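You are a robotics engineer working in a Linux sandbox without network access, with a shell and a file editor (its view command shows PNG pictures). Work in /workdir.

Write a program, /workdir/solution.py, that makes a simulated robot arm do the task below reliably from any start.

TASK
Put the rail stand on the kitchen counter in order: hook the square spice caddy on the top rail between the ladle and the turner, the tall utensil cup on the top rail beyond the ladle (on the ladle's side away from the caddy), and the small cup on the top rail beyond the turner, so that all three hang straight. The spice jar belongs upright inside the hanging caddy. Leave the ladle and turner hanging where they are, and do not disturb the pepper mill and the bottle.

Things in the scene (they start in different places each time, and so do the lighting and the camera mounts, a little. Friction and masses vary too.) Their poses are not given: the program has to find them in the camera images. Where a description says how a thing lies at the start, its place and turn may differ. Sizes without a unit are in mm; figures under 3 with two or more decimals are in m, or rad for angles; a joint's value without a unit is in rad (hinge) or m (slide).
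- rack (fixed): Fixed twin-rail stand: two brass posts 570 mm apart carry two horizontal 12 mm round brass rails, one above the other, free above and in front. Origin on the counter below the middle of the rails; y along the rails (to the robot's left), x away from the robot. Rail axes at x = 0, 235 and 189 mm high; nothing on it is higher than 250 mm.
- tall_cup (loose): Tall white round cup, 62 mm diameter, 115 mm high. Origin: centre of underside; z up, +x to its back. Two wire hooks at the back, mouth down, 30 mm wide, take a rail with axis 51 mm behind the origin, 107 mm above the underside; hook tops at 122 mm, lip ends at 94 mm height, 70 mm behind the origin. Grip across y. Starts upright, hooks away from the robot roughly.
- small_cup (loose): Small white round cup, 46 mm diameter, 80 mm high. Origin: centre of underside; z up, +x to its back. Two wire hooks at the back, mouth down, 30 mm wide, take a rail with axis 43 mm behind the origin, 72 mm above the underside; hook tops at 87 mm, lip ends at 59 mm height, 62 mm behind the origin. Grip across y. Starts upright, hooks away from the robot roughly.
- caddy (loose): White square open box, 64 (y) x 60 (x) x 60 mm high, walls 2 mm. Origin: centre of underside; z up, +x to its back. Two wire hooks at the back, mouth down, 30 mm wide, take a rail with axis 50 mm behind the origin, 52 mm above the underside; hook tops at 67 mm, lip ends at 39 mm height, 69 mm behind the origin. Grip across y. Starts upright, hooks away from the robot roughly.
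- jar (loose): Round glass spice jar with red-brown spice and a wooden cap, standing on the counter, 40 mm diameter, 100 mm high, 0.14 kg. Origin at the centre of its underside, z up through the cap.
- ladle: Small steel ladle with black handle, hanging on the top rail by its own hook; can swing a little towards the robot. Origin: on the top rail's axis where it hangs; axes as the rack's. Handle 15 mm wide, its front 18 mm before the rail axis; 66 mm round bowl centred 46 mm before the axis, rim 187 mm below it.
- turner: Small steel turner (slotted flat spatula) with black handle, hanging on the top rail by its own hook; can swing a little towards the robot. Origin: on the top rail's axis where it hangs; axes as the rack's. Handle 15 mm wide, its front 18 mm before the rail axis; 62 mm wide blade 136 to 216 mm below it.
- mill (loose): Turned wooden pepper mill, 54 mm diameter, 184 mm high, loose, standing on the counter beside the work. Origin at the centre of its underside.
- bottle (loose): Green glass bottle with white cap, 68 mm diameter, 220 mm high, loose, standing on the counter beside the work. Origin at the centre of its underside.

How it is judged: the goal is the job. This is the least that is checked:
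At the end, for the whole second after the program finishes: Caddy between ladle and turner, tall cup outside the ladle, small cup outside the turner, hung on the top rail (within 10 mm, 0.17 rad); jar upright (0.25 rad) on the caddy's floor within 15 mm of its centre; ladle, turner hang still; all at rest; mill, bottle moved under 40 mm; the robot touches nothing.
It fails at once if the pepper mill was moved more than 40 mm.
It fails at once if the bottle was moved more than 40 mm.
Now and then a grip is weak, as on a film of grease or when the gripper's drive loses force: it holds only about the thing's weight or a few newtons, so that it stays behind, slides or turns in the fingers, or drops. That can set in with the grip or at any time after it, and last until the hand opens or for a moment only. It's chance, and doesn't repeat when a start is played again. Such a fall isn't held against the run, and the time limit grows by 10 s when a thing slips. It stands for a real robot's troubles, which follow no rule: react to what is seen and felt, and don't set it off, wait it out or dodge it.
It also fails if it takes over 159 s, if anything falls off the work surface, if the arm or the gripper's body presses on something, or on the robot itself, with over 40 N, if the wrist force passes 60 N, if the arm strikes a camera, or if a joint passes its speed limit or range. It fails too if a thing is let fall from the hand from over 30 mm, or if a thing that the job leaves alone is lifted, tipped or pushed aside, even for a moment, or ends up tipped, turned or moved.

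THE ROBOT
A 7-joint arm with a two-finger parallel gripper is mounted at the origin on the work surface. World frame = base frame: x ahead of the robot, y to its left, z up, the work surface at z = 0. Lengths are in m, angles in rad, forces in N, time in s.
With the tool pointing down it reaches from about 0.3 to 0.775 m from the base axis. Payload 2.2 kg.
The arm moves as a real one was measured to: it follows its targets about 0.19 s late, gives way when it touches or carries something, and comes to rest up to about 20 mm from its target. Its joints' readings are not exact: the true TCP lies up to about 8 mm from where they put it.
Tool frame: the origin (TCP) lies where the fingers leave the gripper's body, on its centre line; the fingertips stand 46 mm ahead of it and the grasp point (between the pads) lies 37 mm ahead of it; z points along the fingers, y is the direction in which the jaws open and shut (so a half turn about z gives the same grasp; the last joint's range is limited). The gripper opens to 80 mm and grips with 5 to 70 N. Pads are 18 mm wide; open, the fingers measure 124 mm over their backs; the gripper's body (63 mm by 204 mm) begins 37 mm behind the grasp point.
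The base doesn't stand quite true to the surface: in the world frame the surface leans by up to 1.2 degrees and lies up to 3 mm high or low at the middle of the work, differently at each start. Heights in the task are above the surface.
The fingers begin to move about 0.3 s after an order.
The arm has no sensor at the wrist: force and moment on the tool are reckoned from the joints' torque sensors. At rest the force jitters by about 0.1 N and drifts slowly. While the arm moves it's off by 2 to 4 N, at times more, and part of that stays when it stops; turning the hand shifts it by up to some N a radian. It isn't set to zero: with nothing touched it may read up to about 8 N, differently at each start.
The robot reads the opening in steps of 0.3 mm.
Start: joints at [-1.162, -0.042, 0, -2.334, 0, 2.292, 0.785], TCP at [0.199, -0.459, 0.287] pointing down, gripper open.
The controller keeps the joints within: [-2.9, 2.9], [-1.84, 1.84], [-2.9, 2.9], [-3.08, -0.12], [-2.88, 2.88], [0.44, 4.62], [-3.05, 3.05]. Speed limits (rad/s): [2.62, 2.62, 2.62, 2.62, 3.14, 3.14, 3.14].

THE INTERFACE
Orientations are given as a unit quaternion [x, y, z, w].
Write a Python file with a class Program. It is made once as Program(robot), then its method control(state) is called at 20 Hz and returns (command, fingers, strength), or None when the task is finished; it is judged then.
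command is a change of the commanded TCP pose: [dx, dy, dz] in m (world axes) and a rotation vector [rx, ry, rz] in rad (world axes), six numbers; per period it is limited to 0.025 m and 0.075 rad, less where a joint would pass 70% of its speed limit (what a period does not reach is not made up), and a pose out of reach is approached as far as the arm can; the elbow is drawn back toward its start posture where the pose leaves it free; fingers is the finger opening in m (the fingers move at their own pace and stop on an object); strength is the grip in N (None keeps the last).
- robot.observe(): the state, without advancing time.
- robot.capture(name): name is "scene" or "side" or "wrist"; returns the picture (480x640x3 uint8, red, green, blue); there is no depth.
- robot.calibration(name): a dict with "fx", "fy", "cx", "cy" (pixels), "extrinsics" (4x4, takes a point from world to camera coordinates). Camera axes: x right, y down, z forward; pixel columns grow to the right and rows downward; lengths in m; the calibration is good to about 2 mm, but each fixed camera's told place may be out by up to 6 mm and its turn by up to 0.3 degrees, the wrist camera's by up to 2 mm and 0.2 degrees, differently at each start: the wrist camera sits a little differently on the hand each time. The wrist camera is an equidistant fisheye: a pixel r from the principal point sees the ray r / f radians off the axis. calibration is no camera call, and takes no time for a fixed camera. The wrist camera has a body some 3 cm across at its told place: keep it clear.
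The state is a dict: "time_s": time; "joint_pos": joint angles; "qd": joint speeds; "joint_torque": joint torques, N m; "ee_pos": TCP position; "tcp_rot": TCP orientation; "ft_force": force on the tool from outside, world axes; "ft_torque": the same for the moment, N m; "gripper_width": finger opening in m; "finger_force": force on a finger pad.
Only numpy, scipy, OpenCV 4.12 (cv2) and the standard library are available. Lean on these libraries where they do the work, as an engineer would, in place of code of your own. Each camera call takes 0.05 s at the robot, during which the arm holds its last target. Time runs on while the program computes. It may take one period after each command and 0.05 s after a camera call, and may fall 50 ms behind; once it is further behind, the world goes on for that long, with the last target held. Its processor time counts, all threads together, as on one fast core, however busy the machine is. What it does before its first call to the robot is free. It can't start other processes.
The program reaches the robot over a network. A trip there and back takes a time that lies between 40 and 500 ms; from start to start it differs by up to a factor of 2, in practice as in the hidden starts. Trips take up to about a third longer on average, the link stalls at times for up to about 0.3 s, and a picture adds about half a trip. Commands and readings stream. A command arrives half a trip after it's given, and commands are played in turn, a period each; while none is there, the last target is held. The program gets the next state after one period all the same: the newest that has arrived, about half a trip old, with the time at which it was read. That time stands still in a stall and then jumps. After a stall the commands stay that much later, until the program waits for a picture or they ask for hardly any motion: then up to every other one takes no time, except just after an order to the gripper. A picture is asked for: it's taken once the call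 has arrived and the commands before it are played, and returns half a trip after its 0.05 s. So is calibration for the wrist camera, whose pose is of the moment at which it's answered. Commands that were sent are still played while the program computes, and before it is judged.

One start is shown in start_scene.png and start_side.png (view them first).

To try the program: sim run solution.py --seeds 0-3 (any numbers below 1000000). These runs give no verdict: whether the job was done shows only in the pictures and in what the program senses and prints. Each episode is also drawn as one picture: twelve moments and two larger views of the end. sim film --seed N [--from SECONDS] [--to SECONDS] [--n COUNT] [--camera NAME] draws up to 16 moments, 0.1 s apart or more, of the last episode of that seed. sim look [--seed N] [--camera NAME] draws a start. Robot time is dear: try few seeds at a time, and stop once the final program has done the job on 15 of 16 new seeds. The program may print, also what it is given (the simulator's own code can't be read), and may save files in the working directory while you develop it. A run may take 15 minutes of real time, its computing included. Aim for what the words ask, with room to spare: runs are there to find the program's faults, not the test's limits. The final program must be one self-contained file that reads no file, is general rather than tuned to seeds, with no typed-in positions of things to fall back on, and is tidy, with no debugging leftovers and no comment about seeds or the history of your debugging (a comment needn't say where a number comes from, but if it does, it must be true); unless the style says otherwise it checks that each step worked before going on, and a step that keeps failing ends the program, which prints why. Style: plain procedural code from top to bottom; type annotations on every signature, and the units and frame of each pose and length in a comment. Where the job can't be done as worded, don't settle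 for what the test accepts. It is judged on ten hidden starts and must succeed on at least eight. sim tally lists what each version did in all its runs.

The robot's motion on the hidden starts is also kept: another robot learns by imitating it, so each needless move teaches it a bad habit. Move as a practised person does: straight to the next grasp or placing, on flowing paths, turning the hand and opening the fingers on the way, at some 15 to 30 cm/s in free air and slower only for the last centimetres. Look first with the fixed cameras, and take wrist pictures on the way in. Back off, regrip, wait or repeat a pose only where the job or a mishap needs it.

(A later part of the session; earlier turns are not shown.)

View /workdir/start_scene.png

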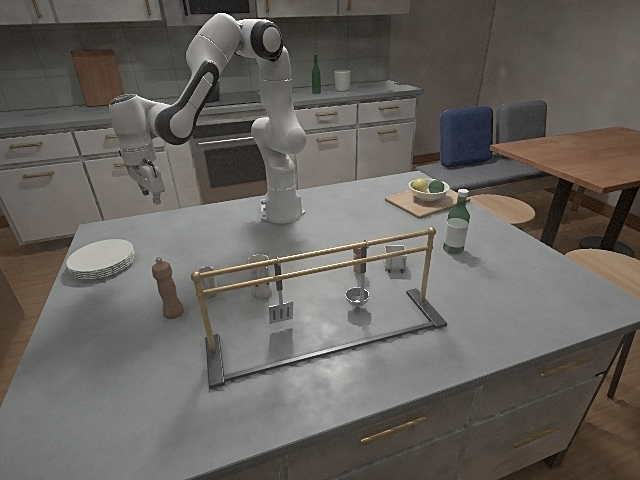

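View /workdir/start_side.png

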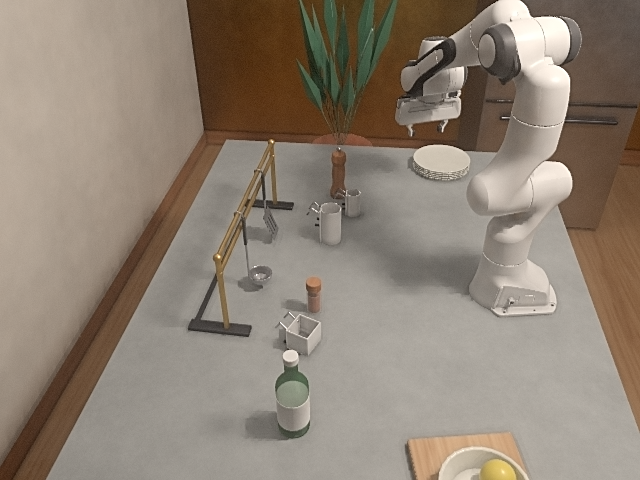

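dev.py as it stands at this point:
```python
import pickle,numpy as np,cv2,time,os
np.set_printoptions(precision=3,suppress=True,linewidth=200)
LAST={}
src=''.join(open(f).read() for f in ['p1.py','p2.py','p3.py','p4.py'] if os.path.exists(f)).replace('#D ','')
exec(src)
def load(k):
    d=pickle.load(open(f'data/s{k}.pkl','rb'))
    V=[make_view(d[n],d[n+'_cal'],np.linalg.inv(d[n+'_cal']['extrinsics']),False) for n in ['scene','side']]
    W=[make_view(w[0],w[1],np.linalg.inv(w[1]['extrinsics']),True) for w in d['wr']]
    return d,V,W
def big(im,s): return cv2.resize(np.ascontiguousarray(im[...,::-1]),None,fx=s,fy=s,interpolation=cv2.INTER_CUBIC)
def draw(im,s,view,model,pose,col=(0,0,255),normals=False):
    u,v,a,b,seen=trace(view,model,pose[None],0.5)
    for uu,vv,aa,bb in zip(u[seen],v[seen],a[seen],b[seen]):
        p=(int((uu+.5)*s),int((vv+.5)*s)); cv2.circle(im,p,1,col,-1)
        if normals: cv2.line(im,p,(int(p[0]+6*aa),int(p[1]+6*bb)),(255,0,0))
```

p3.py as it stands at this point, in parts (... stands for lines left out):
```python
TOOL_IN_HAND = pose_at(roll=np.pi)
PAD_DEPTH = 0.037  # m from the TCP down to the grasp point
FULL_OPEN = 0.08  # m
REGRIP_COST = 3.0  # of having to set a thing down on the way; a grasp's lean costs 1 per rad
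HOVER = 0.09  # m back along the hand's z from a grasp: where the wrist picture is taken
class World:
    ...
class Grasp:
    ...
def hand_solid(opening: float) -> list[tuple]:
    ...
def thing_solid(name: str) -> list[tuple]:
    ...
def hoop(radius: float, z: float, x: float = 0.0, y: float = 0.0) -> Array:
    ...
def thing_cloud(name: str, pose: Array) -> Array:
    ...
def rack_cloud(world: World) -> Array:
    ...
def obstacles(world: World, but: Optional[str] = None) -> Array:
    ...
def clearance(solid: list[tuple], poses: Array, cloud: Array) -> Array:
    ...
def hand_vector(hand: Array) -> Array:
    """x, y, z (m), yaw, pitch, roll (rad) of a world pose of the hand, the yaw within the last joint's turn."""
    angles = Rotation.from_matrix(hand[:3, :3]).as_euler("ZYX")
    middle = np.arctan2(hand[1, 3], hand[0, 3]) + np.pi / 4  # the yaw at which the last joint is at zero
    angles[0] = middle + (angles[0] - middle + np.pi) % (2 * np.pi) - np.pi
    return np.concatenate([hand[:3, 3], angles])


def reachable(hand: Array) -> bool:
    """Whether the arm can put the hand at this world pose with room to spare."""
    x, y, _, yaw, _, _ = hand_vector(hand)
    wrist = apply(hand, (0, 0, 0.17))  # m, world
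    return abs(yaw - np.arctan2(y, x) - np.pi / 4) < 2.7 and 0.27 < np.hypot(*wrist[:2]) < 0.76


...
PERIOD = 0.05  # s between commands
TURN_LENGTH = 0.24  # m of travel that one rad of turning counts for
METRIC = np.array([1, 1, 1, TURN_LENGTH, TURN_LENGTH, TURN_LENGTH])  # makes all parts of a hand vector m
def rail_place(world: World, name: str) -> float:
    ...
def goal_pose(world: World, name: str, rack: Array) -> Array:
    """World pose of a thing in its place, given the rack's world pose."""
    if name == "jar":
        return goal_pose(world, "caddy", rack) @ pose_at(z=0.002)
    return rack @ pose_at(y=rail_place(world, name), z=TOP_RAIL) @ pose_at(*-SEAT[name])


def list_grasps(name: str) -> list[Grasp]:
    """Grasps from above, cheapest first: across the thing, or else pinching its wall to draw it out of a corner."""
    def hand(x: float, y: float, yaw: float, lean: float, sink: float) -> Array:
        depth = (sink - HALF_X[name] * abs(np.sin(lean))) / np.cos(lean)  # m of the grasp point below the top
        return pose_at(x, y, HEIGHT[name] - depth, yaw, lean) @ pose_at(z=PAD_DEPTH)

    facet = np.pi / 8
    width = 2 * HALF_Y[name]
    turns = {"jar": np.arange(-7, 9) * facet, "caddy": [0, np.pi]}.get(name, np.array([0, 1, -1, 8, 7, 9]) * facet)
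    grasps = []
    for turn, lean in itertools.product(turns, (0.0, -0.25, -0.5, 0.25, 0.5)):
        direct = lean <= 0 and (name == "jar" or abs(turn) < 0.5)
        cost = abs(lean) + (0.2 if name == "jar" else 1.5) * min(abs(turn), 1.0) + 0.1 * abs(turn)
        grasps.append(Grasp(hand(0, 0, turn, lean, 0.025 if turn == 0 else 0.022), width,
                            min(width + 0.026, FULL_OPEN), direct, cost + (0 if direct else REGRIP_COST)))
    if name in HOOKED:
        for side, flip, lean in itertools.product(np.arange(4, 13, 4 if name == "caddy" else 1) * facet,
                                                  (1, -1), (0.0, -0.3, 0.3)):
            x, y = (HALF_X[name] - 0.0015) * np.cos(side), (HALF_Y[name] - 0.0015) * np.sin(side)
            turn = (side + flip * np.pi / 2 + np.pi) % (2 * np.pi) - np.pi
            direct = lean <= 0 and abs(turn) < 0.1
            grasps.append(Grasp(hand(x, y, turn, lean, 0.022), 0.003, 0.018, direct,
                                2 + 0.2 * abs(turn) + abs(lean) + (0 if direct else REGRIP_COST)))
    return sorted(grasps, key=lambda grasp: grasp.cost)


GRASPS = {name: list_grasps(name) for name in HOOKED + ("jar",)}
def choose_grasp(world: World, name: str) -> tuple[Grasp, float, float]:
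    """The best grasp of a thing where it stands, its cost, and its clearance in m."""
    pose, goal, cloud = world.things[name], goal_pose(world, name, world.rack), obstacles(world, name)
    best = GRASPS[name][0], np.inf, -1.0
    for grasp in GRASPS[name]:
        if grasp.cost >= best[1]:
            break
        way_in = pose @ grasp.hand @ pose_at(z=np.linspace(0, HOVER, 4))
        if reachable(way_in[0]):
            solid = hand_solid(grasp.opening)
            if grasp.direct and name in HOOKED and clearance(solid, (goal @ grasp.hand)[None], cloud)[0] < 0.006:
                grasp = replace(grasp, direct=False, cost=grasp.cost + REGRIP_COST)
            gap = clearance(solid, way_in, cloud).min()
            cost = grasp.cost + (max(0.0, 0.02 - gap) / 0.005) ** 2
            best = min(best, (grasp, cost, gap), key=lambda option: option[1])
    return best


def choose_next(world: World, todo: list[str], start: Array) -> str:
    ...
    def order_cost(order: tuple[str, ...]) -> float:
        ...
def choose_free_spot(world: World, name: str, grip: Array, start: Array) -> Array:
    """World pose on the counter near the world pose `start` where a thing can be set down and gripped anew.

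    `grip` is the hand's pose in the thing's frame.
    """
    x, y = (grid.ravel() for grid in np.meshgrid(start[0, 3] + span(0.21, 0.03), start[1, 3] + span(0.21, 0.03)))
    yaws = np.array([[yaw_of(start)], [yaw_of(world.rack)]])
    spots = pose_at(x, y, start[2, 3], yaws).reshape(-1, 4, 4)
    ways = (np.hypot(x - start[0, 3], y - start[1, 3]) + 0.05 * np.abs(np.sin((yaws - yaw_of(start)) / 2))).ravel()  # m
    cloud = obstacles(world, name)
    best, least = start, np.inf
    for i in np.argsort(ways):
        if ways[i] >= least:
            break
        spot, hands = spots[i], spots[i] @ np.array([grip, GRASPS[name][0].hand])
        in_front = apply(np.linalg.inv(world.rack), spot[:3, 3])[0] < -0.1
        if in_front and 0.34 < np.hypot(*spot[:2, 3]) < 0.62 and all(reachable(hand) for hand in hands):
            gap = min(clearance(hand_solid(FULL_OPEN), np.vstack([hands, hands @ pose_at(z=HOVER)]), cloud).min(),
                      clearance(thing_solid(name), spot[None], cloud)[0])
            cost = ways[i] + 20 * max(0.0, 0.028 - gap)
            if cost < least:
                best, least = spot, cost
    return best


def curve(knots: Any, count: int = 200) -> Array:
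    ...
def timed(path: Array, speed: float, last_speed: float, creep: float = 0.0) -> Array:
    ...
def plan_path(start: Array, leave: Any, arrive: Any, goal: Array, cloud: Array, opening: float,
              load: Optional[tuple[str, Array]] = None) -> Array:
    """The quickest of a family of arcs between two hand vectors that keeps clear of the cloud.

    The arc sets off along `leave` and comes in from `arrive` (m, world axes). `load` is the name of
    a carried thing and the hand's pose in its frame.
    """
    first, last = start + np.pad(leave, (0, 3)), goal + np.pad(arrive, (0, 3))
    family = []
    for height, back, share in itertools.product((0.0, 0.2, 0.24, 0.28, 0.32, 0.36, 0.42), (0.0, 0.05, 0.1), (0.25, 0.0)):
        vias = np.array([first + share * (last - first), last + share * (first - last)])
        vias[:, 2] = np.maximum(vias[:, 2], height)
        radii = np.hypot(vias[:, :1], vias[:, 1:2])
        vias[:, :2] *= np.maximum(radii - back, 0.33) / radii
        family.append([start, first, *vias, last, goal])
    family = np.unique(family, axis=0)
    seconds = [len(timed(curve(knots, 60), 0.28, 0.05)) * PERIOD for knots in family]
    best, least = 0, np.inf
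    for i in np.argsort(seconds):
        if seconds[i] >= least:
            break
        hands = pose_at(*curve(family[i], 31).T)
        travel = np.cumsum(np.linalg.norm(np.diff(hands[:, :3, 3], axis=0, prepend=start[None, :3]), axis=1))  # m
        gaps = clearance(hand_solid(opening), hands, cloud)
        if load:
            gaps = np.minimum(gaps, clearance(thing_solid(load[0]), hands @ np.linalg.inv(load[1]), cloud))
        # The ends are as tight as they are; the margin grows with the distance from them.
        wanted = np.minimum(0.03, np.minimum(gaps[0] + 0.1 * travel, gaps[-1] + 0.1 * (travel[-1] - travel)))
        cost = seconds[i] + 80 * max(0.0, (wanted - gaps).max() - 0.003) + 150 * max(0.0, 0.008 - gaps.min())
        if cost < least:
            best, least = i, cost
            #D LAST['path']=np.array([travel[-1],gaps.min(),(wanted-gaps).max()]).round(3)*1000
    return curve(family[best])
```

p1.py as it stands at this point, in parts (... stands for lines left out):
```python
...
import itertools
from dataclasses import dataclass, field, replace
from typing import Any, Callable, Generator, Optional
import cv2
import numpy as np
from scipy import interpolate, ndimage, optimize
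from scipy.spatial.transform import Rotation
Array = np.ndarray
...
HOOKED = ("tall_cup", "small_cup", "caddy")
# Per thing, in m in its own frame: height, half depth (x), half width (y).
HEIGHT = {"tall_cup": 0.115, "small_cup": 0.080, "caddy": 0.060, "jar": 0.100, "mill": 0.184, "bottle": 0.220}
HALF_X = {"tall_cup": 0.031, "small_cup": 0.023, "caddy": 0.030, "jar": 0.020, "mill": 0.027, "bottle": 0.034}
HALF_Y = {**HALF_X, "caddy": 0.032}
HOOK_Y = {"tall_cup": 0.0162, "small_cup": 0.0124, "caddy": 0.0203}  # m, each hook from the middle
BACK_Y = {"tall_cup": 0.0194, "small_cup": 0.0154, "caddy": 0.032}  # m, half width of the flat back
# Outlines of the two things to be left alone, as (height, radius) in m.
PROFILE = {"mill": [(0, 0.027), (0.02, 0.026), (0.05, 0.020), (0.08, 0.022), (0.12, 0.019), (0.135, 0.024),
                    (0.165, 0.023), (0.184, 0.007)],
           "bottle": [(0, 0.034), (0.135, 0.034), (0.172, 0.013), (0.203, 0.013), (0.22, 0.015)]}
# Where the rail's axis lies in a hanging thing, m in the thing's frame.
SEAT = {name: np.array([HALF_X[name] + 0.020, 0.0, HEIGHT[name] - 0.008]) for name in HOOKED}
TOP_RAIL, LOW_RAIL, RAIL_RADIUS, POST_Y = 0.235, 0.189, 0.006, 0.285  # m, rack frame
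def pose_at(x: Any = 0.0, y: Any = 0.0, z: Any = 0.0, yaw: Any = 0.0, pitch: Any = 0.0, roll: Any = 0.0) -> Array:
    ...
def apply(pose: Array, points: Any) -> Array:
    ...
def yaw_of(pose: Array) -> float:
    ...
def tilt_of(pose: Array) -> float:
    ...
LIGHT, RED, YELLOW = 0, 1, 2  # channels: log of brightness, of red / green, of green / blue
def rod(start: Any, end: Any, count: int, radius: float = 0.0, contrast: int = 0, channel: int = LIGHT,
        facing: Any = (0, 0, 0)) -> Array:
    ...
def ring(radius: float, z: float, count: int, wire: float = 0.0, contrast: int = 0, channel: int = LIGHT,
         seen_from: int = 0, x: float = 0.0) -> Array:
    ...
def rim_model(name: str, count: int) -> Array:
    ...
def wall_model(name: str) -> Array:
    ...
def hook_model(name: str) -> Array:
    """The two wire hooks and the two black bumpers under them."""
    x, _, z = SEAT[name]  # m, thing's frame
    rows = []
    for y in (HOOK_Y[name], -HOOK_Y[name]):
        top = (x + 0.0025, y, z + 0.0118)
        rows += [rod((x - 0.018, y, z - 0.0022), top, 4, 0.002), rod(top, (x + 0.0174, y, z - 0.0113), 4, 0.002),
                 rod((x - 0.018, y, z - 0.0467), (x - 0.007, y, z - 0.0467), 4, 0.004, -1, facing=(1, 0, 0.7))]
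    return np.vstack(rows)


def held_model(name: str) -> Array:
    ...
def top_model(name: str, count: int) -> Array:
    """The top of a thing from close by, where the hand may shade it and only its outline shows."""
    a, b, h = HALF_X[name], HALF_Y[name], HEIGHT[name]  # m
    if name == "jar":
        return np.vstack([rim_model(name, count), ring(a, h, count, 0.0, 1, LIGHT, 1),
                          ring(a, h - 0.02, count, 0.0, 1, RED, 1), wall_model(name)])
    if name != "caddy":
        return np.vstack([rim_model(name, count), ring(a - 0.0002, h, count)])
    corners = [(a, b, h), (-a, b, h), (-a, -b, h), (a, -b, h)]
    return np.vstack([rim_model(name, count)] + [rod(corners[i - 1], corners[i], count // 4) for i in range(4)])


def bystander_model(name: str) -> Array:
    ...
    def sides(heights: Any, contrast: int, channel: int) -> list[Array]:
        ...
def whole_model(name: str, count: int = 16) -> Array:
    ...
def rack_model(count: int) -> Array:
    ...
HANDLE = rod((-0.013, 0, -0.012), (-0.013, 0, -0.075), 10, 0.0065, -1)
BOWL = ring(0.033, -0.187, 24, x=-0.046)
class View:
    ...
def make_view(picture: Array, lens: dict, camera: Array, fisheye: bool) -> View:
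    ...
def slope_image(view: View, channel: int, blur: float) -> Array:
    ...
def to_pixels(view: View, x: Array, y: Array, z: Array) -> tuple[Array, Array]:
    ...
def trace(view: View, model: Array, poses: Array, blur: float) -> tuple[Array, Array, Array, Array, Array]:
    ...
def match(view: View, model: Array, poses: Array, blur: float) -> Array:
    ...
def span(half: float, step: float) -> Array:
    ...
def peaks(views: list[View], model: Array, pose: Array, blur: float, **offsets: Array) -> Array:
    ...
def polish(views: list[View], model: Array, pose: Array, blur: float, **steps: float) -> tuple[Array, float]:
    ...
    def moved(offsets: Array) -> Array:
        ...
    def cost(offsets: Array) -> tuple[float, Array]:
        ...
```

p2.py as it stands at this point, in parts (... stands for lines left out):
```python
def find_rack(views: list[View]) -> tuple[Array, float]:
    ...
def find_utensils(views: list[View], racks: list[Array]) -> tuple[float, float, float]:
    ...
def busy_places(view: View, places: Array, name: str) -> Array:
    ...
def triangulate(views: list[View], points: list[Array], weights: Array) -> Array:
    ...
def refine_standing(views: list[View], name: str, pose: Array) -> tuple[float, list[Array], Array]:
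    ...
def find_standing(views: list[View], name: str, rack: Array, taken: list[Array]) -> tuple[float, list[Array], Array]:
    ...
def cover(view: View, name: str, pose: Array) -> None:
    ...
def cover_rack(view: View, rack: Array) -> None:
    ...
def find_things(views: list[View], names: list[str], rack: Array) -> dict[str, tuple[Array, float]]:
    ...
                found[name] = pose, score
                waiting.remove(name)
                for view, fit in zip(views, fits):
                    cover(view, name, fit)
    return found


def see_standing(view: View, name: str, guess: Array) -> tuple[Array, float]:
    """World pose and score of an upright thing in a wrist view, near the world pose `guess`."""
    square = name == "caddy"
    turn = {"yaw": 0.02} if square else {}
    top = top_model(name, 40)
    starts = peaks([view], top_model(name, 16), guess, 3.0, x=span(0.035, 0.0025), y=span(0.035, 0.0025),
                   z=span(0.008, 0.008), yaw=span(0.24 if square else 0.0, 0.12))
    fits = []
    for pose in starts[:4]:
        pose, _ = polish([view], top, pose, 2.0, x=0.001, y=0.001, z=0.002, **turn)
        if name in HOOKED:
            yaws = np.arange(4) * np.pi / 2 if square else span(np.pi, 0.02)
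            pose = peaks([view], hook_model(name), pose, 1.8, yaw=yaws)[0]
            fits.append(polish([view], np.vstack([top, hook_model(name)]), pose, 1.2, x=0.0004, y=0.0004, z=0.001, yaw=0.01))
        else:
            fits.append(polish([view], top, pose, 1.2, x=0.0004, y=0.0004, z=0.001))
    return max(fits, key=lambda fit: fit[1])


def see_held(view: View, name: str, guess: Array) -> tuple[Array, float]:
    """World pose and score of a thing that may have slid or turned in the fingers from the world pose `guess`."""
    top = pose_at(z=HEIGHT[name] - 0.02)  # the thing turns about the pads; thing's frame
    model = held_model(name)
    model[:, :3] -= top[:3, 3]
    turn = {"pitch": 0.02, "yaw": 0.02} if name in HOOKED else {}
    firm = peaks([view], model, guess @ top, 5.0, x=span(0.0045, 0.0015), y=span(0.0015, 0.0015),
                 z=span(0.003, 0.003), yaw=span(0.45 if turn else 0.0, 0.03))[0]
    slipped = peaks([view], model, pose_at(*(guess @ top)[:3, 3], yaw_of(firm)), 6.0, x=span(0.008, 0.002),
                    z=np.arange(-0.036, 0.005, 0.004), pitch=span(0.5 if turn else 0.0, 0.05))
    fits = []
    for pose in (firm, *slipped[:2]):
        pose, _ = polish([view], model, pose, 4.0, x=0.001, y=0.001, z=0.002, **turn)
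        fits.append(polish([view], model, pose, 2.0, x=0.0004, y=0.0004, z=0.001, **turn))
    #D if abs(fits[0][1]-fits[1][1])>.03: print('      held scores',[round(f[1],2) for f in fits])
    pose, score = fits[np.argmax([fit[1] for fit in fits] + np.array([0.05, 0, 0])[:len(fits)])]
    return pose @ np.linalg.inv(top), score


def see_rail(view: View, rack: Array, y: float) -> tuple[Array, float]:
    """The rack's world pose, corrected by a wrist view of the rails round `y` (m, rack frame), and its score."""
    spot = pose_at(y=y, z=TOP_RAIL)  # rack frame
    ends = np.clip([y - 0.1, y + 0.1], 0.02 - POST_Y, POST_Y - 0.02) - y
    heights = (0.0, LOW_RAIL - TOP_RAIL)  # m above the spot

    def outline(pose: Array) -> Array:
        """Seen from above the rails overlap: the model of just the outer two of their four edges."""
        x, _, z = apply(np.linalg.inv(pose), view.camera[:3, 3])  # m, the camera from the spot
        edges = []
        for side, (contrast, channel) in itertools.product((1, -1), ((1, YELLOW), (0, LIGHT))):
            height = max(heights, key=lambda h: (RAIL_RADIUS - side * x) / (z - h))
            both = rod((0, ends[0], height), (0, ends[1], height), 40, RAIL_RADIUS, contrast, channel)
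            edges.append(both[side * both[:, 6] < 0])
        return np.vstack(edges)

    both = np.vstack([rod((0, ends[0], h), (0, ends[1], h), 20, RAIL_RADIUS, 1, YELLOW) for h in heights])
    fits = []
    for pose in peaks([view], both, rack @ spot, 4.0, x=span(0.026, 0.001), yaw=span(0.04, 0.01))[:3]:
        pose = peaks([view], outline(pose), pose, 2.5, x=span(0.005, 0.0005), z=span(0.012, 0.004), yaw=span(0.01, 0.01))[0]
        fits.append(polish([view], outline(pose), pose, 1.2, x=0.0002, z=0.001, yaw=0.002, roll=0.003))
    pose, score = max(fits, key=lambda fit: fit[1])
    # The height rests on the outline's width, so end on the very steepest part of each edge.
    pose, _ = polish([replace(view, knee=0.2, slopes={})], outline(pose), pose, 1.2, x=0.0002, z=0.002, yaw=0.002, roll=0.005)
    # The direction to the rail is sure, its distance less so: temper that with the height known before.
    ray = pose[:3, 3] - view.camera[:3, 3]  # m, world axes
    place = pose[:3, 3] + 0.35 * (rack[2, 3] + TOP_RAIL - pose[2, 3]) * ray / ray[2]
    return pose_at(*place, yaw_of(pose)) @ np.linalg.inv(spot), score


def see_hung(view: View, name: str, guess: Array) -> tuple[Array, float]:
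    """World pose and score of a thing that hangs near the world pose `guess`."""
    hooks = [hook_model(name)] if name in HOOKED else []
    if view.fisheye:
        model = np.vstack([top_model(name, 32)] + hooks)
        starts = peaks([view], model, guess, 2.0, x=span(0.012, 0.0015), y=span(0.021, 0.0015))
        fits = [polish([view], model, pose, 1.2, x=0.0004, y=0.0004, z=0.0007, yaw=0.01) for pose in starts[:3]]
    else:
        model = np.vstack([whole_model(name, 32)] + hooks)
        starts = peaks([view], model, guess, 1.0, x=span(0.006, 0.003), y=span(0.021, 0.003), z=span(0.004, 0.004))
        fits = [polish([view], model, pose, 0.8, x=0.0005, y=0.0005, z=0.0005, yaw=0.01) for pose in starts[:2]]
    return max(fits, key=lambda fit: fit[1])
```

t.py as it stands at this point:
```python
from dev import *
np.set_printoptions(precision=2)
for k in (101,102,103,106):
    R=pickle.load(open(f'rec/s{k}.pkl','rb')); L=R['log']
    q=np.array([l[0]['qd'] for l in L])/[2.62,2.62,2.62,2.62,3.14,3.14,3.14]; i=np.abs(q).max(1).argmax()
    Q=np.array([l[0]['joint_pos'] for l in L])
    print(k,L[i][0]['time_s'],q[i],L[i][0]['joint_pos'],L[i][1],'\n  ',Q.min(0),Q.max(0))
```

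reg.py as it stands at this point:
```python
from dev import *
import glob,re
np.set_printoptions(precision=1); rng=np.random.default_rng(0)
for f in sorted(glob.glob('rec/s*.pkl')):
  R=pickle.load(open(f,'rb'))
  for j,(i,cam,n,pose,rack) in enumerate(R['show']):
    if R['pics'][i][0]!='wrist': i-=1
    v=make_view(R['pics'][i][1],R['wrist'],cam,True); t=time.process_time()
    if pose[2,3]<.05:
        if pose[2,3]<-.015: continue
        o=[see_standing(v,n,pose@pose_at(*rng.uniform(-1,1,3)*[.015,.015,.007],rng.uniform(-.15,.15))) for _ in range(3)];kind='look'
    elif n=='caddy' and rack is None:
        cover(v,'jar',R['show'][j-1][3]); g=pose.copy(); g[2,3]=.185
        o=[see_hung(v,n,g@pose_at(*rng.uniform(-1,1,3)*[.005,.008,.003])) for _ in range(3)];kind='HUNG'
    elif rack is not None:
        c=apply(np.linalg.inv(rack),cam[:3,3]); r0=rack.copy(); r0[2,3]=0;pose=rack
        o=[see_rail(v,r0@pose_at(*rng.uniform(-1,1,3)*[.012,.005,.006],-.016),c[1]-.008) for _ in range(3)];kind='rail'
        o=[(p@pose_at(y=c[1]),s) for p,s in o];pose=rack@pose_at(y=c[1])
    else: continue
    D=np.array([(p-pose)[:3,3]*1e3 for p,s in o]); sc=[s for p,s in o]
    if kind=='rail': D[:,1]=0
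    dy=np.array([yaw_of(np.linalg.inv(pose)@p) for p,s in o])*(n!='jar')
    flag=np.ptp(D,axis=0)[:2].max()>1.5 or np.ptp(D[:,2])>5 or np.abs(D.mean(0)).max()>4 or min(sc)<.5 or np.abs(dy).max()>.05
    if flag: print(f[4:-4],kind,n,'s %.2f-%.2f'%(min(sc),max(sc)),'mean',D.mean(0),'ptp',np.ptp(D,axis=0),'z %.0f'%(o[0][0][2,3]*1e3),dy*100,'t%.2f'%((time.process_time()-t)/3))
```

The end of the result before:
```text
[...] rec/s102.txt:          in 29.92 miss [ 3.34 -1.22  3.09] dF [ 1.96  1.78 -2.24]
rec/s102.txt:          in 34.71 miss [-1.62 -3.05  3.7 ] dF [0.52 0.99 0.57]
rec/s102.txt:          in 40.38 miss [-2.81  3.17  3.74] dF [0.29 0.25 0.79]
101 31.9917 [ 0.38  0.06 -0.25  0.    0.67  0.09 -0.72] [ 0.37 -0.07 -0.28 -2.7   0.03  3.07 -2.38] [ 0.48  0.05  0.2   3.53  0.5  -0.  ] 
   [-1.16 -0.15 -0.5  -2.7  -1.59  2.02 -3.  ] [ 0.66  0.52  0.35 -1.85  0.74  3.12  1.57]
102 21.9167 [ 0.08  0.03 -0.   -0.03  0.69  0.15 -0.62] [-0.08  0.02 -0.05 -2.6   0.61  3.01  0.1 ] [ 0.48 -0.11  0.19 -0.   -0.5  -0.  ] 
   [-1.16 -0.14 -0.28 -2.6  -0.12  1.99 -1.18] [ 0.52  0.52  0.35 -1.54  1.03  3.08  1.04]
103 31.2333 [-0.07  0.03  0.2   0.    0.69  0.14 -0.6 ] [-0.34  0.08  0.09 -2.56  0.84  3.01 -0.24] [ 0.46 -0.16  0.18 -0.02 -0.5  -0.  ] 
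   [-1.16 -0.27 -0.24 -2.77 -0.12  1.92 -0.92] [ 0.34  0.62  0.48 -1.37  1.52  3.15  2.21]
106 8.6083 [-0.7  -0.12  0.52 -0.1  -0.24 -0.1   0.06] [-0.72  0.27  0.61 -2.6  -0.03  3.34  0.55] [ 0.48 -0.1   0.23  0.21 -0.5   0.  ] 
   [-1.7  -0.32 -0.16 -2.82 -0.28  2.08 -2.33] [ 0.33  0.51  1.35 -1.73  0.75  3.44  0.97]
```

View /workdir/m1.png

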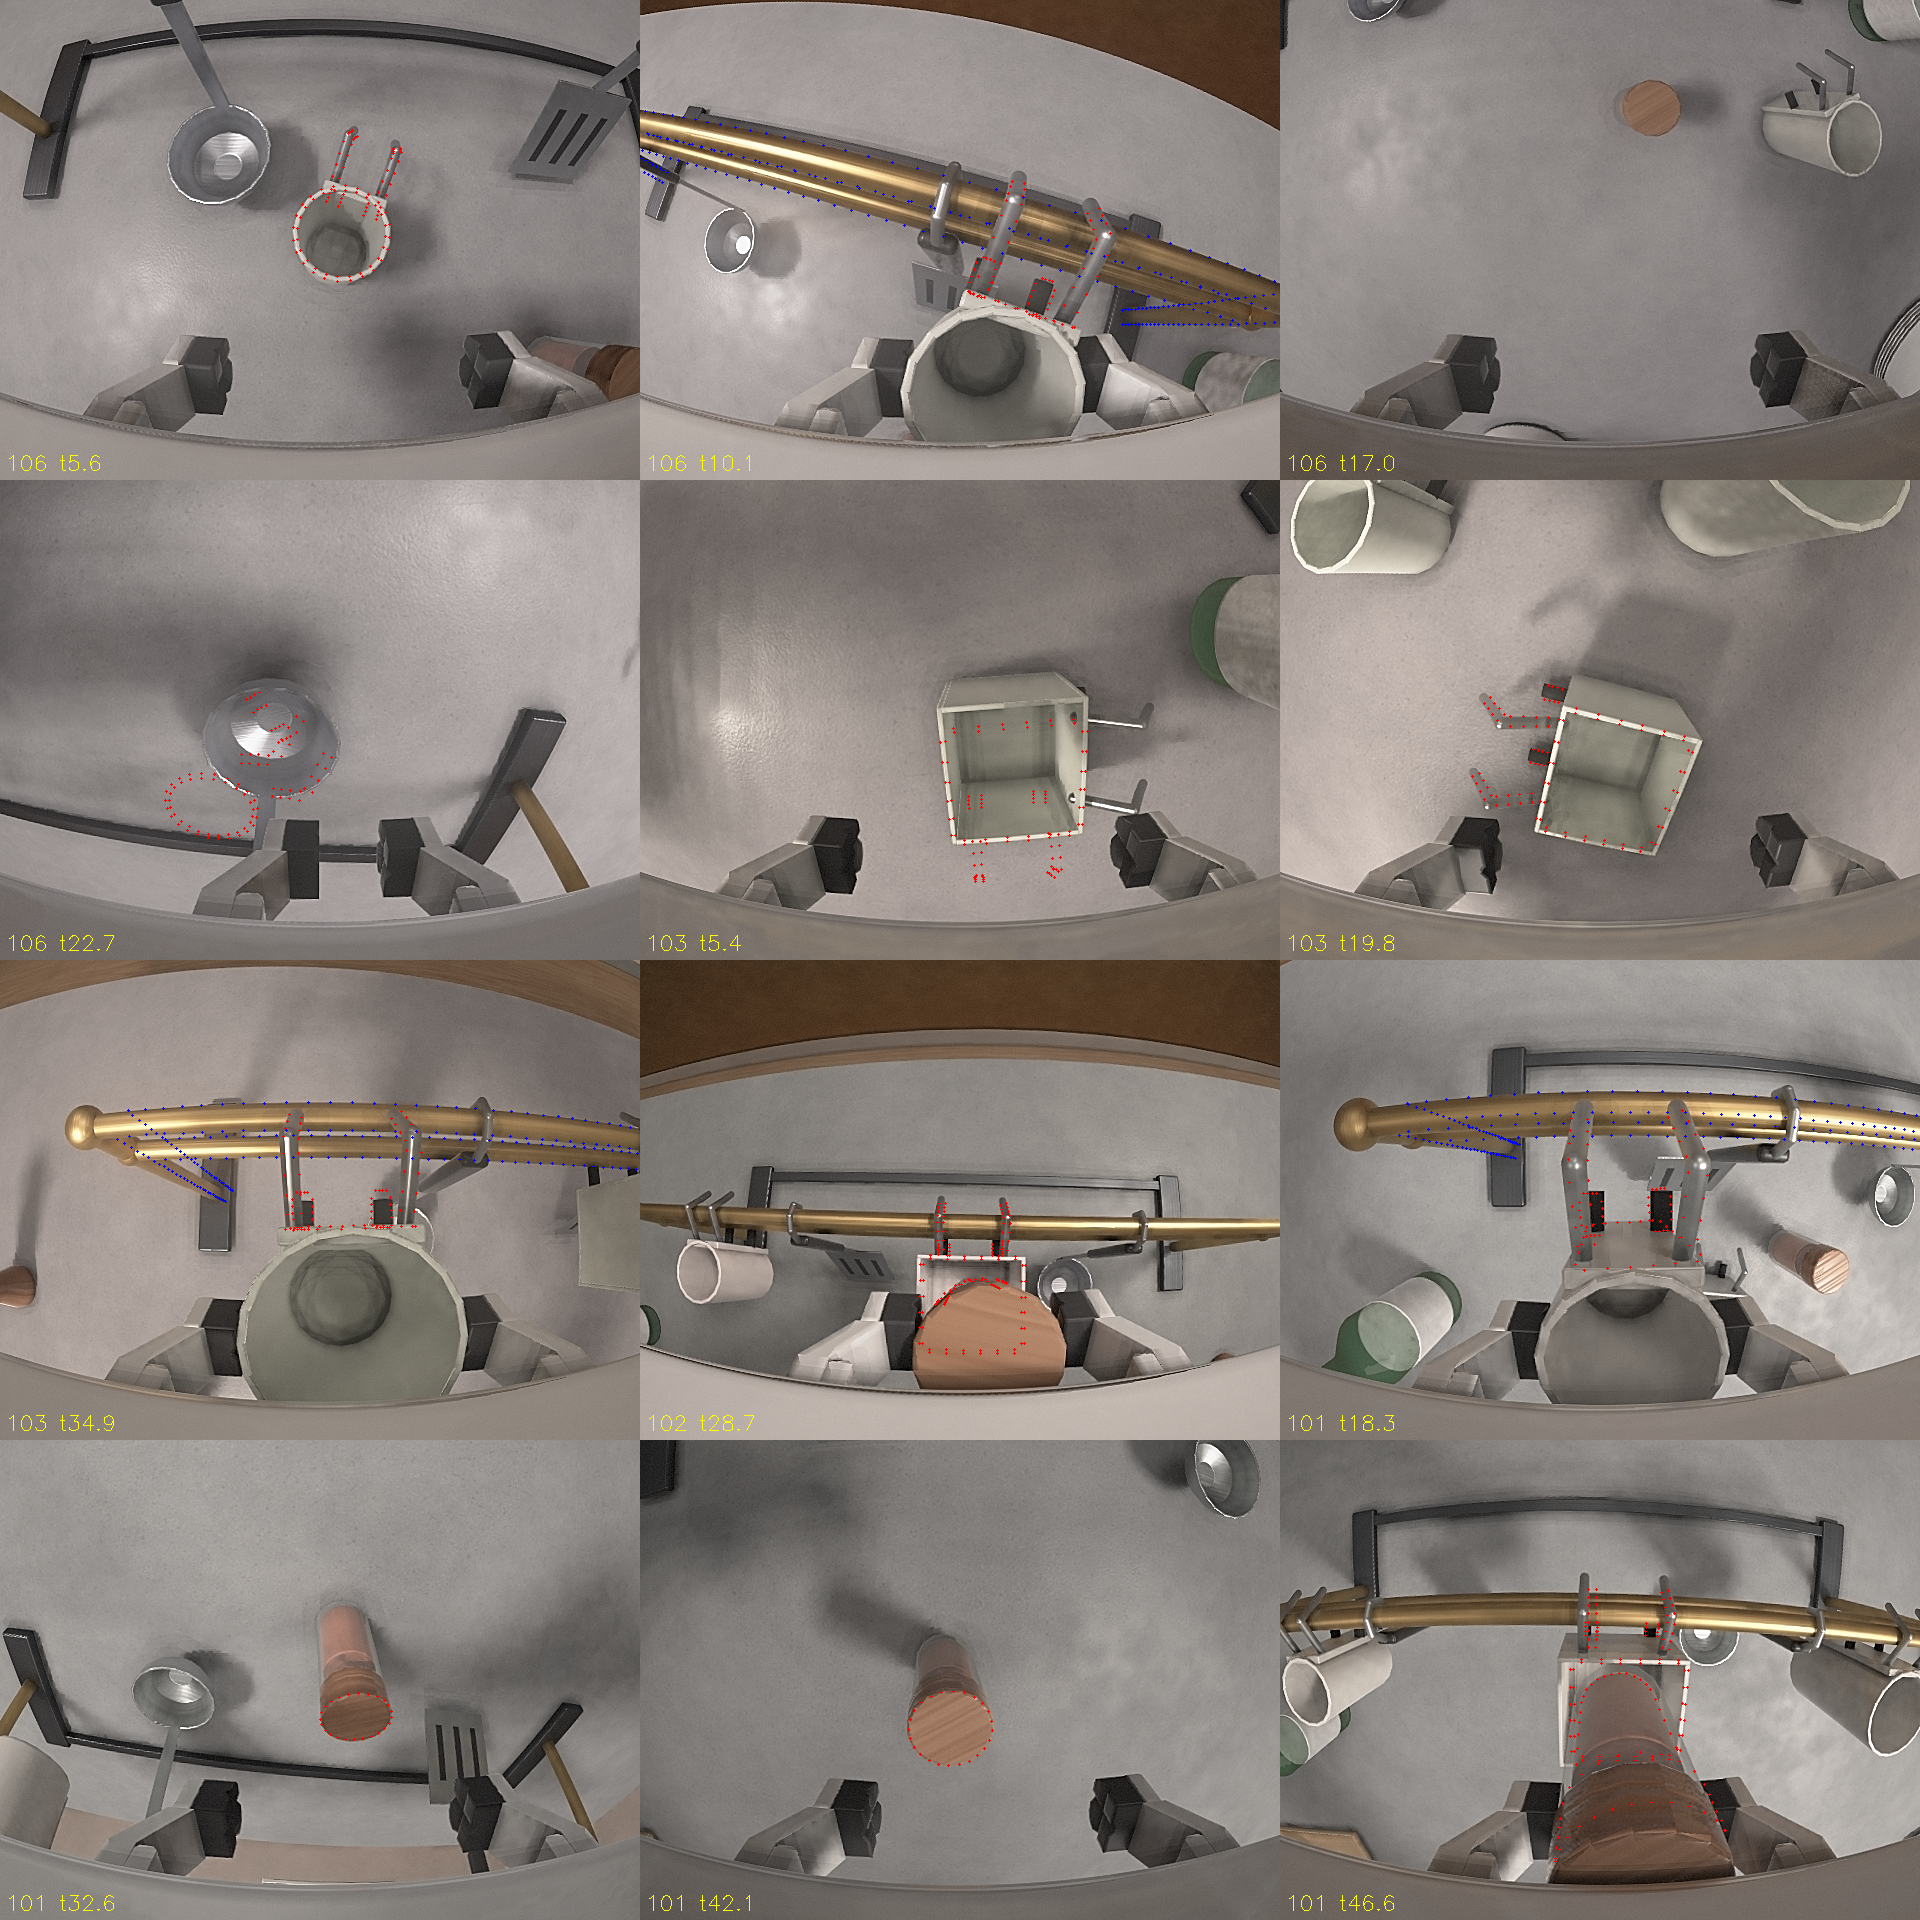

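```bash
cd /workdir; python3 - <<'E'
s=open('p3.py').read()
def rep(a,b):
    global s
    assert a in s,a
    s=s.replace(a,b)
a=s.index('def reachable(');b=s.index('# ------',a)
s=s[:a]+'''def arm_room(hands: Array) -> Array:
    """For world poses of the hand (N, 4, 4), how far the arm is from an awkward posture, in rad.

    Negative if the wrist is nearly straight, where it would have to spin, or the elbow is nearly
    stretched or folded. The arm is taken to lie in an upright plane.
    """
    up, flange = hands[:, :3, 2], hands[:, :3, 3] + 0.173 * hands[:, :3, 2]
    outward = flange * (1, 1, 0) / np.hypot(flange[:, :1], flange[:, 1:2])
    forearm = outward
    for _ in range(3):
        offset = forearm - up * (forearm * up).sum(1, keepdims=True)
        wrist = flange - 0.088 * offset / np.linalg.norm(offset, axis=1, keepdims=True) - (0, 0, 0.333)  # m, from the shoulder
        level, span_ = np.hypot(wrist[:, 0], wrist[:, 1]), np.linalg.norm(wrist, axis=1)
        # The upper arm is 0.327 m long, the forearm 0.393 m; the forearm's axis is 0.21 rad off its chord.
        corner = np.arccos(np.clip((span_ ** 2 + 0.393 ** 2 - 0.327 ** 2) / (2 * span_ * 0.393), -1, 1))
        slope = (np.arctan2(wrist[:, 2], level) - corner - 0.21)[:, None]
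        forearm = np.cos(slope) * wrist * (1, 1, 0) / level[:, None] + np.sin(slope) * (0, 0, 1)
    bend = np.arccos(-(forearm * up).sum(1))
    #D LAST['bend']=bend
    return np.minimum(bend - 0.33, 5 * np.minimum(0.69 - span_, span_ - 0.23))


def reachable(hands: Array) -> bool:
    """Whether the arm can put the hand at each of the world poses (N, 4, 4) with room to spare."""
    x, y, _, yaw, lean, _ = hand_vector(hands[0])
    return abs(yaw - np.arctan2(y, x) - np.pi / 4) < 2.7 - abs(lean) and arm_room(hands).min() > 0


'''.replace('span_','length')+s[b:]
rep('direct = lean <= 0 and (name','direct = -0.3 <= lean <= 0 and (name')
rep("if reachable(way_in[0]):","if reachable(way_in):")
rep("all(reachable(hand) for hand in hands)","reachable(hands) and reachable(hands[1:])")
rep("+ 150 * max(0.0, 0.008 - gaps.min())","+ 150 * max(0.0, 0.008 - gaps.min())\n        cost += 10 * max(0.0, -arm_room(hands).min())")
rep("np.array([travel[-1],gaps.min(),(wanted-gaps).max()])","np.array([travel[-1],gaps.min(),(wanted-gaps).max(),arm_room(hands).min()])")
open('p3.py','w').write(s)

s=open('p1.py').read()
rep("facing=(1, 0, 0.7)","facing=(1, 0, 0.2)")
rep('''    if name == "jar":
        return np.vstack([ring(HALF_X[name], h, count), ring(HALF_X[name], h, count, 0.0, 1, RED, -1)])''','''    if name == "jar":
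        return np.vstack([ring(CAP_RADIUS, h, count), ring(CAP_RADIUS, h, count, 0.0, 1, RED, -1)])''')
rep('''ring(a, h, count, 0.0, 1, LIGHT, 1),
                          ring(a, h - 0.02''','''ring(CAP_RADIUS, h, count, 0.0, 1, LIGHT, 1),
                          ring(CAP_RADIUS, h - 0.02''')
rep("# Outlines of the two","CAP_RADIUS = 0.0196  # m, mean radius of the jar's faceted cap\n# Outlines of the two")
open('p1.py','w').write(s)

s=open('p2.py').read()
a=s.index('    fits = []\n    for pose in starts[:4]');b=s.index('def see_held')
s=s[:a]+'''    fits = []
    for start in starts[:4]:
        pose, _ = polish([view], top, start, 2.0, x=0.001, y=0.001, z=0.002, **turn)
        if name == "jar":
            fits.append(polish([view], top, pose, 1.2, x=0.0004, y=0.0004, z=0.001))
            continue
        if square:
            turned = [pose @ pose_at(yaw=quarter * np.pi / 2) for quarter in range(4)]
        else:
            turned = peaks([view], hook_model(name), pose, 1.8, yaw=span(np.pi, 0.02))[:2]
        model = np.vstack([top, hook_model(name), hook_model(name)])
        fits += [polish([view], model, pose, 1.5, x=0.0005, y=0.0005, z=0.001, yaw=0.01) for pose in turned]
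        if max(score for _, score in fits) > 0.6:
            break
    pose, score = max(fits, key=lambda fit: fit[1])
    return temper(view, pose, HEIGHT[name], guess[2, 3], 0.5 if name == "jar" else 0.0), score


'''+s[b:]
rep('''def see_standing''','''def temper(view: View, pose: Array, height: float, level: float, share: float) -> Array:
    """Draw a fitted world pose a share of the way to the world height `level` (m) known before.

    One picture tells the direction to the fitted feature, `height` m up the thing, better than its distance.
    """
    ray = apply(pose, (0, 0, height)) - view.camera[:3, 3]  # m, world axes
    return pose_at(*(share * (level - pose[2, 3]) * ray / ray[2])) @ pose


def see_standing''')
a=s.index('    # The direction to the rail is sure');b=s.index('def see_hung')
s=s[:a]+'''    # If the low rail shows, that width also depends on the counter's lean, and says little.
    alone = not outline(pose)[:, 2].any()
    pose = temper(view, pose_at(*pose[:3, 3], yaw_of(pose)), 0.0, rack[2, 3] + TOP_RAIL, 0.35 if alone else 0.8)
    return pose @ np.linalg.inv(spot), score


'''+s[b:]
rep('''x=span(0.012, 0.0015), y=span(0.021, 0.0015))''','''x=span(0.012, 0.0015), y=span(0.036, 0.0015), z=span(0.008, 0.004))''')
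rep("z=0.0007, yaw=0.01","z=0.001, yaw=0.01")
rep("x=span(0.006, 0.003), y=span(0.021, 0.003)","x=span(0.006, 0.003), y=span(0.036, 0.003)")
rep("np.array([0.05, 0, 0])","np.array([0.08, 0, 0])")
open('p2.py','w').write(s)
E
cat > t.py <<'E'
from dev import *
np.set_printoptions(precision=2)
for k in (0,6,17,100,101,102,103,106):
    R=pickle.load(open(f'rec/s{k}.pkl','rb')); L=R['log']
    H=np.array([hand_pose(l[0]) for l in L]);r=arm_room(H); b=LAST['bend']; q=np.array([l[0]['joint_pos'] for l in L]); t=np.abs(np.pi-q[:,5])
    qd=(np.abs([l[0]['qd'] for l in L])/[2.62,2.62,2.62,2.62,3.14,3.14,3.14]).max(1)
    print(k,'err',np.percentile(b-t,[0,5,50,95,100]),'min bend',b.min().round(2),t.min().round(2),'room',r.min().round(2),'qd where room>0',qd[r>0].max().round(2))
E
export OMP_NUM_THREADS=1 OPENBLAS_NUM_THREADS=1; python3 t.py; sed -i 's/min(sc)<.5 or/min(sc)<.35 or/; s/np.abs(D.mean(0)).max()>4/np.abs(D.mean(0)).max()>5/' reg.py; python3 reg.py
```

```text
0 err [-0. -0.  0.  0.  0.] min bend 0.27 0.27 room -0.06 qd where room>0 0.4
6 err [-0. -0.  0.  0.  0.] min bend 0.3 0.3 room -0.03 qd where room>0 0.46
17 err [-0.04 -0.02  0.    0.02  0.03] min bend 0.19 0.18 room -0.14 qd where room>0 0.36
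100 err [-0.   -0.    0.    0.03  0.05] min bend 0.24 0.2 room -0.09 qd where room>0 0.51
101 err [-0.01 -0.01  0.    0.12  0.21] min bend 0.05 0.02 room -0.28 qd where room>0 0.55
102 err [-0.01 -0.    0.    0.04  0.06] min bend 0.13 0.07 room -0.2 qd where room>0 0.52
103 err [-0.02 -0.    0.    0.    0.19] min bend 0.12 0.0 room -0.21 qd where room>0 0.42
106 err [-0.01 -0.01  0.    0.08  0.17] min bend 0.04 0.0 room -0.29 qd where room>0 0.48
s0 rail tall_cup s 0.73-0.77 mean [ 0.1  0.  -5.1] ptp [0.6 0.  2.3] z 1 [0.1 0.1 0.1] t0.14
s0 rail small_cup s 0.78-0.79 mean [ 0.6  0.  -2.2] ptp [0.4 0.  6.6] z -2 [-0.1  0.  -0.1] t0.12
s0 rail caddy s 0.74-0.79 mean [  0.1   0.  -10.5] ptp [0.1 0.  1.6] z 0 [-0.2 -0.1 -0.2] t0.15
s0 look jar s 0.61-0.61 mean [0.7 0.2 1.8] ptp [2.8 0.5 6. ] z 1 [-0.  0. -0.] t0.16
s1 look jar s 0.49-0.51 mean [-0.8  0.3 -0.5] ptp [2.7 0.5 5.2] z 1 [-0.  0.  0.] t0.13
s1 rail small_cup s 0.74-0.75 mean [  1.8   0.  -11.8] ptp [1.3 0.  5.5] z -3 [-0.1 -0.1 -0.1] t0.12
s100 rail tall_cup s 0.70-0.71 mean [-0.5  0.   4.8] ptp [1.  0.  6.9] z 4 [ 0.   0.1 -0. ] t0.12
s100 rail caddy s 0.68-0.69 mean [-0.3  0.   2. ] ptp [1.6 0.  7.1] z -3 [ 0.2 -0.2 -0.3] t0.14
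s101 rail tall_cup s 0.71-0.74 mean [-1.1  0.   8.2] ptp [0.4 0.  2.9] z 3 [-0.3  0.   0.1] t0.08
s101 rail small_cup s 0.72-0.75 mean [-2.   0.  10.2] ptp [1.7 0.  8. ] z 1 [ 0.4 -0.2 -0.4] t0.08
s101 rail caddy s 0.81-0.82 mean [-2.   0.   8.4] ptp [1.  0.  3.9] z -2 [-0.2 -0.1 -0.5] t0.09
s101 look jar s 0.53-0.55 mean [ 0.4  0.  -0.3] ptp [5.1 1.9 4.6] z -1 [ 0. -0. -0.] t0.09
s101 look jar s 0.45-0.47 mean [ 0.9 -0.   1.7] ptp [3.2 0.5 5.6] z -9 [ 0. -0.  0.] t0.12
s101 HUNG caddy s 0.47-0.48 mean [ 4.4  5.  18.6] ptp [0.1 0.  0.5] z 187 [-0.7 -0.5 -0.6] t0.08
s102 rail small_cup s 0.82-0.84 mean [-0.3  0.   4.7] ptp [0.4 0.  5.9] z -0 [-0.1 -0.2 -0.2] t0.13
s102 rail caddy s 0.83-0.84 mean [-0.4  0.   5.8] ptp [0.6 0.  7.8] z -4 [-0.  -0.1 -0. ] t0.11
s103 rail caddy s 0.75-0.76 mean [-0.8  0.   6.5] ptp [1.  0.  7.4] z -6 [ 0.  0. -0.] t0.12
s103 rail caddy s 0.73-0.74 mean [-0.5  0.   6. ] ptp [0.6 0.  3.9] z -4 [0.1 0.  0. ] t0.11
s103 HUNG caddy s 0.47-0.47 mean [ 2.2  2.6 10.2] ptp [0.4 0.  0.7] z 185 [-0.6 -0.  -0.7] t0.12
s104 rail caddy s 0.73-0.73 mean [ 0.1  0.  -0.4] ptp [1.2 0.  5.6] z 0 [-0.2 -0.   0. ] t0.11
s104 look jar s 0.42-0.42 mean [ 0.1 -0.   0.3] ptp [1.6 0.1 3.4] z 1 [-0.  0.  0.] t0.14
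s106 rail small_cup s 0.63-0.65 mean [-1.4  0.   4.6] ptp [1.7 0.  5.5] z -2 [-0.2 -0.1  0.1] t0.10
s106 look small_cup s 0.17-0.18 mean [ 8.4 -0.1 -7.4] ptp [5.7 0.6 5.5] z -14 [   8.1 -161.2 -163.4] t0.16
s106 look small_cup s 0.17-0.18 mean [ 9.7 -0.3 -9. ] ptp [8.  0.2 5.8] z -21 [-164.3 -164.4    9. ] t0.13
s106 look small_cup s 0.17-0.18 mean [ 6.9 -0.3 -6.4] ptp [14.2  0.1 13. ] z -8 [  -0.3 -164.2 -167.7] t0.16
s106 look small_cup s 0.17-0.19 mean [ 12.1  -0.1 -10.9] ptp [5.5 0.2 5.1] z -18 [  10.  -167.  -165.8] t0.19
s106 look small_cup s 0.17-0.18 mean [ 5.  -0.1 -4.3] ptp [5.5 0.5 4.6] z -12 [1.4 7.2 8.5] t0.24
s107 rail tall_cup s 0.74-0.76 mean [-0.1  0.   1.6] ptp [0.9 0.  7.1] z 1 [0.1 0.1 0.2] t0.12
s107 look jar s 0.68-0.69 mean [0.6 0.1 1.7] ptp [1.7 0.2 4.1] z -5 [0. 0. 0.] t0.12
s107 HUNG caddy s 0.54-0.55 mean [1.3 1.3 5.2] ptp [0.1 0.1 0.2] z 184 [-0.2 -0.2 -0. ] t0.11
s14 rail small_cup s 0.62-0.63 mean [-0.2  0.  -2.5] ptp [0.5 0.  5.3] z 4 [ 0.1 -0.1  0. ] t0.10
s15 HUNG caddy s 0.47-0.47 mean [ 4.5  3.9 17.8] ptp [0.2 0.3 1.3] z 185 [-0.8 -1.  -0.4] t0.09
s15 rail tall_cup s 0.75-0.76 mean [-0.1  0.   0.8] ptp [1.2 0.  7.1] z 3 [-0. -0.  0.] t0.10
s16 rail small_cup s 0.71-0.72 mean [ 0.1  0.  -0.5] ptp [1.8 0.  7.5] z 3 [0.2 0.  0.1] t0.10
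s17 rail small_cup s 0.64-0.68 mean [-1.5  0.   4.5] ptp [2.1 0.  7. ] z 3 [-0.1 -0.3 -0.1] t0.09
s17 rail caddy s 0.81-0.82 mean [-0.2  0.   3.5] ptp [0.4 0.  6.8] z 2 [-0.2 -0.1 -0.2] t0.09
s17 look jar s 0.38-0.42 mean [-0.8  0.   0.2] ptp [3.  0.  4.1] z 5 [-0. -0.  0.] t0.09
s17 rail tall_cup s 0.70-0.73 mean [-0.6  0.   2. ] ptp [1.5 0.  5.3] z 3 [-0.   0.3  0.8] t0.09
s18 look jar s 0.44-0.45 mean [-1.6  1.3 -2. ] ptp [2.6 2.  5.8] z 3 [0. 0. 0.] t0.08
s18 rail tall_cup s 0.74-0.76 mean [0.2 0.  0.4] ptp [1.  0.  6.6] z 2 [-0.3 -0.2 -0.1] t0.10
s18 rail small_cup s 0.57-0.66 mean [-2.1  0.  -6.2] ptp [0.2 0.  2.3] z -1 [-1.8 -1.9 -2.1] t0.11
s2 rail small_cup s 0.80-0.82 mean [0.  0.  4.2] ptp [0.8 0.  5.8] z -4 [-0.1 -0.1  0.1] t0.09
s2 rail caddy s 0.70-0.71 mean [  0.4   0.  -10.2] ptp [0.6 0.  3.9] z -2 [-0.2 -0.1 -0.2] t0.08
s2 look jar s 0.54-0.58 mean [ 1.3 -0.2  3. ] ptp [1.9 0.5 3.9] z 2 [ 0.  0. -0.] t0.10
s2 HUNG caddy s 0.57-0.57 mean [ -3.3   1.7 -14.1] ptp [0.3 0.2 0.5] z 184 [-1.9 -1.6 -1.8] t0.10
s2 rail tall_cup s 0.70-0.70 mean [-1.7  0.  10. ] ptp [0.8 0.  3.7] z -2 [0.3 0.2 0.2] t0.08
s3 rail tall_cup s 0.77-0.78 mean [-1.7  0.   9.5] ptp [0.2 0.  0.2] z -3 [0.4 0.2 0.1] t0.11
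s3 rail caddy s 0.76-0.79 mean [ 0.8  0.  -0.4] ptp [2.6 0.  8.8] z 3 [-0.3 -0.3 -0.6] t0.13
s4 rail tall_cup s 0.67-0.70 mean [ 0.   0.  -0.7] ptp [1.6 0.  5.4] z -2 [0.  0.2 0.5] t0.09
s4 rail caddy s 0.57-0.69 mean [-0.9  0.   4.6] ptp [2.7 0.  6.7] z 2 [-0.1  0.2  0.1] t0.10
s4 look jar s 0.50-0.51 mean [-0.8  0.3 -0. ] ptp [2.3 0.3 4.6] z 1 [-0. -0. -0.] t0.14
s5 rail caddy s 0.86-0.86 mean [-0.8  0.   6.1] ptp [1.  0.  8.5] z 3 [-0.1 -0.1 -0.1] t0.08
s5 look jar s 0.34-0.37 mean [-1.6  0.2 -2.4] ptp [4.1 0.4 5. ] z 0 [ 0. -0.  0.] t0.19
s5 HUNG caddy s 0.07-0.08 mean [ 7.5 28.1 15.1] ptp [0.2 0.2 0.4] z 188 [0.5 1.1 1.2] t0.14
s6 rail tall_cup s 0.80-0.81 mean [ 0.2  0.  -1.9] ptp [1.  0.  7.6] z -3 [0.2 0.2 0.2] t0.15
s6 HUNG caddy s 0.45-0.45 mean [ 2.9  2.9 13.5] ptp [0.5 0.1 1. ] z 189 [-0.1  0.3 -0.4] t0.15
```

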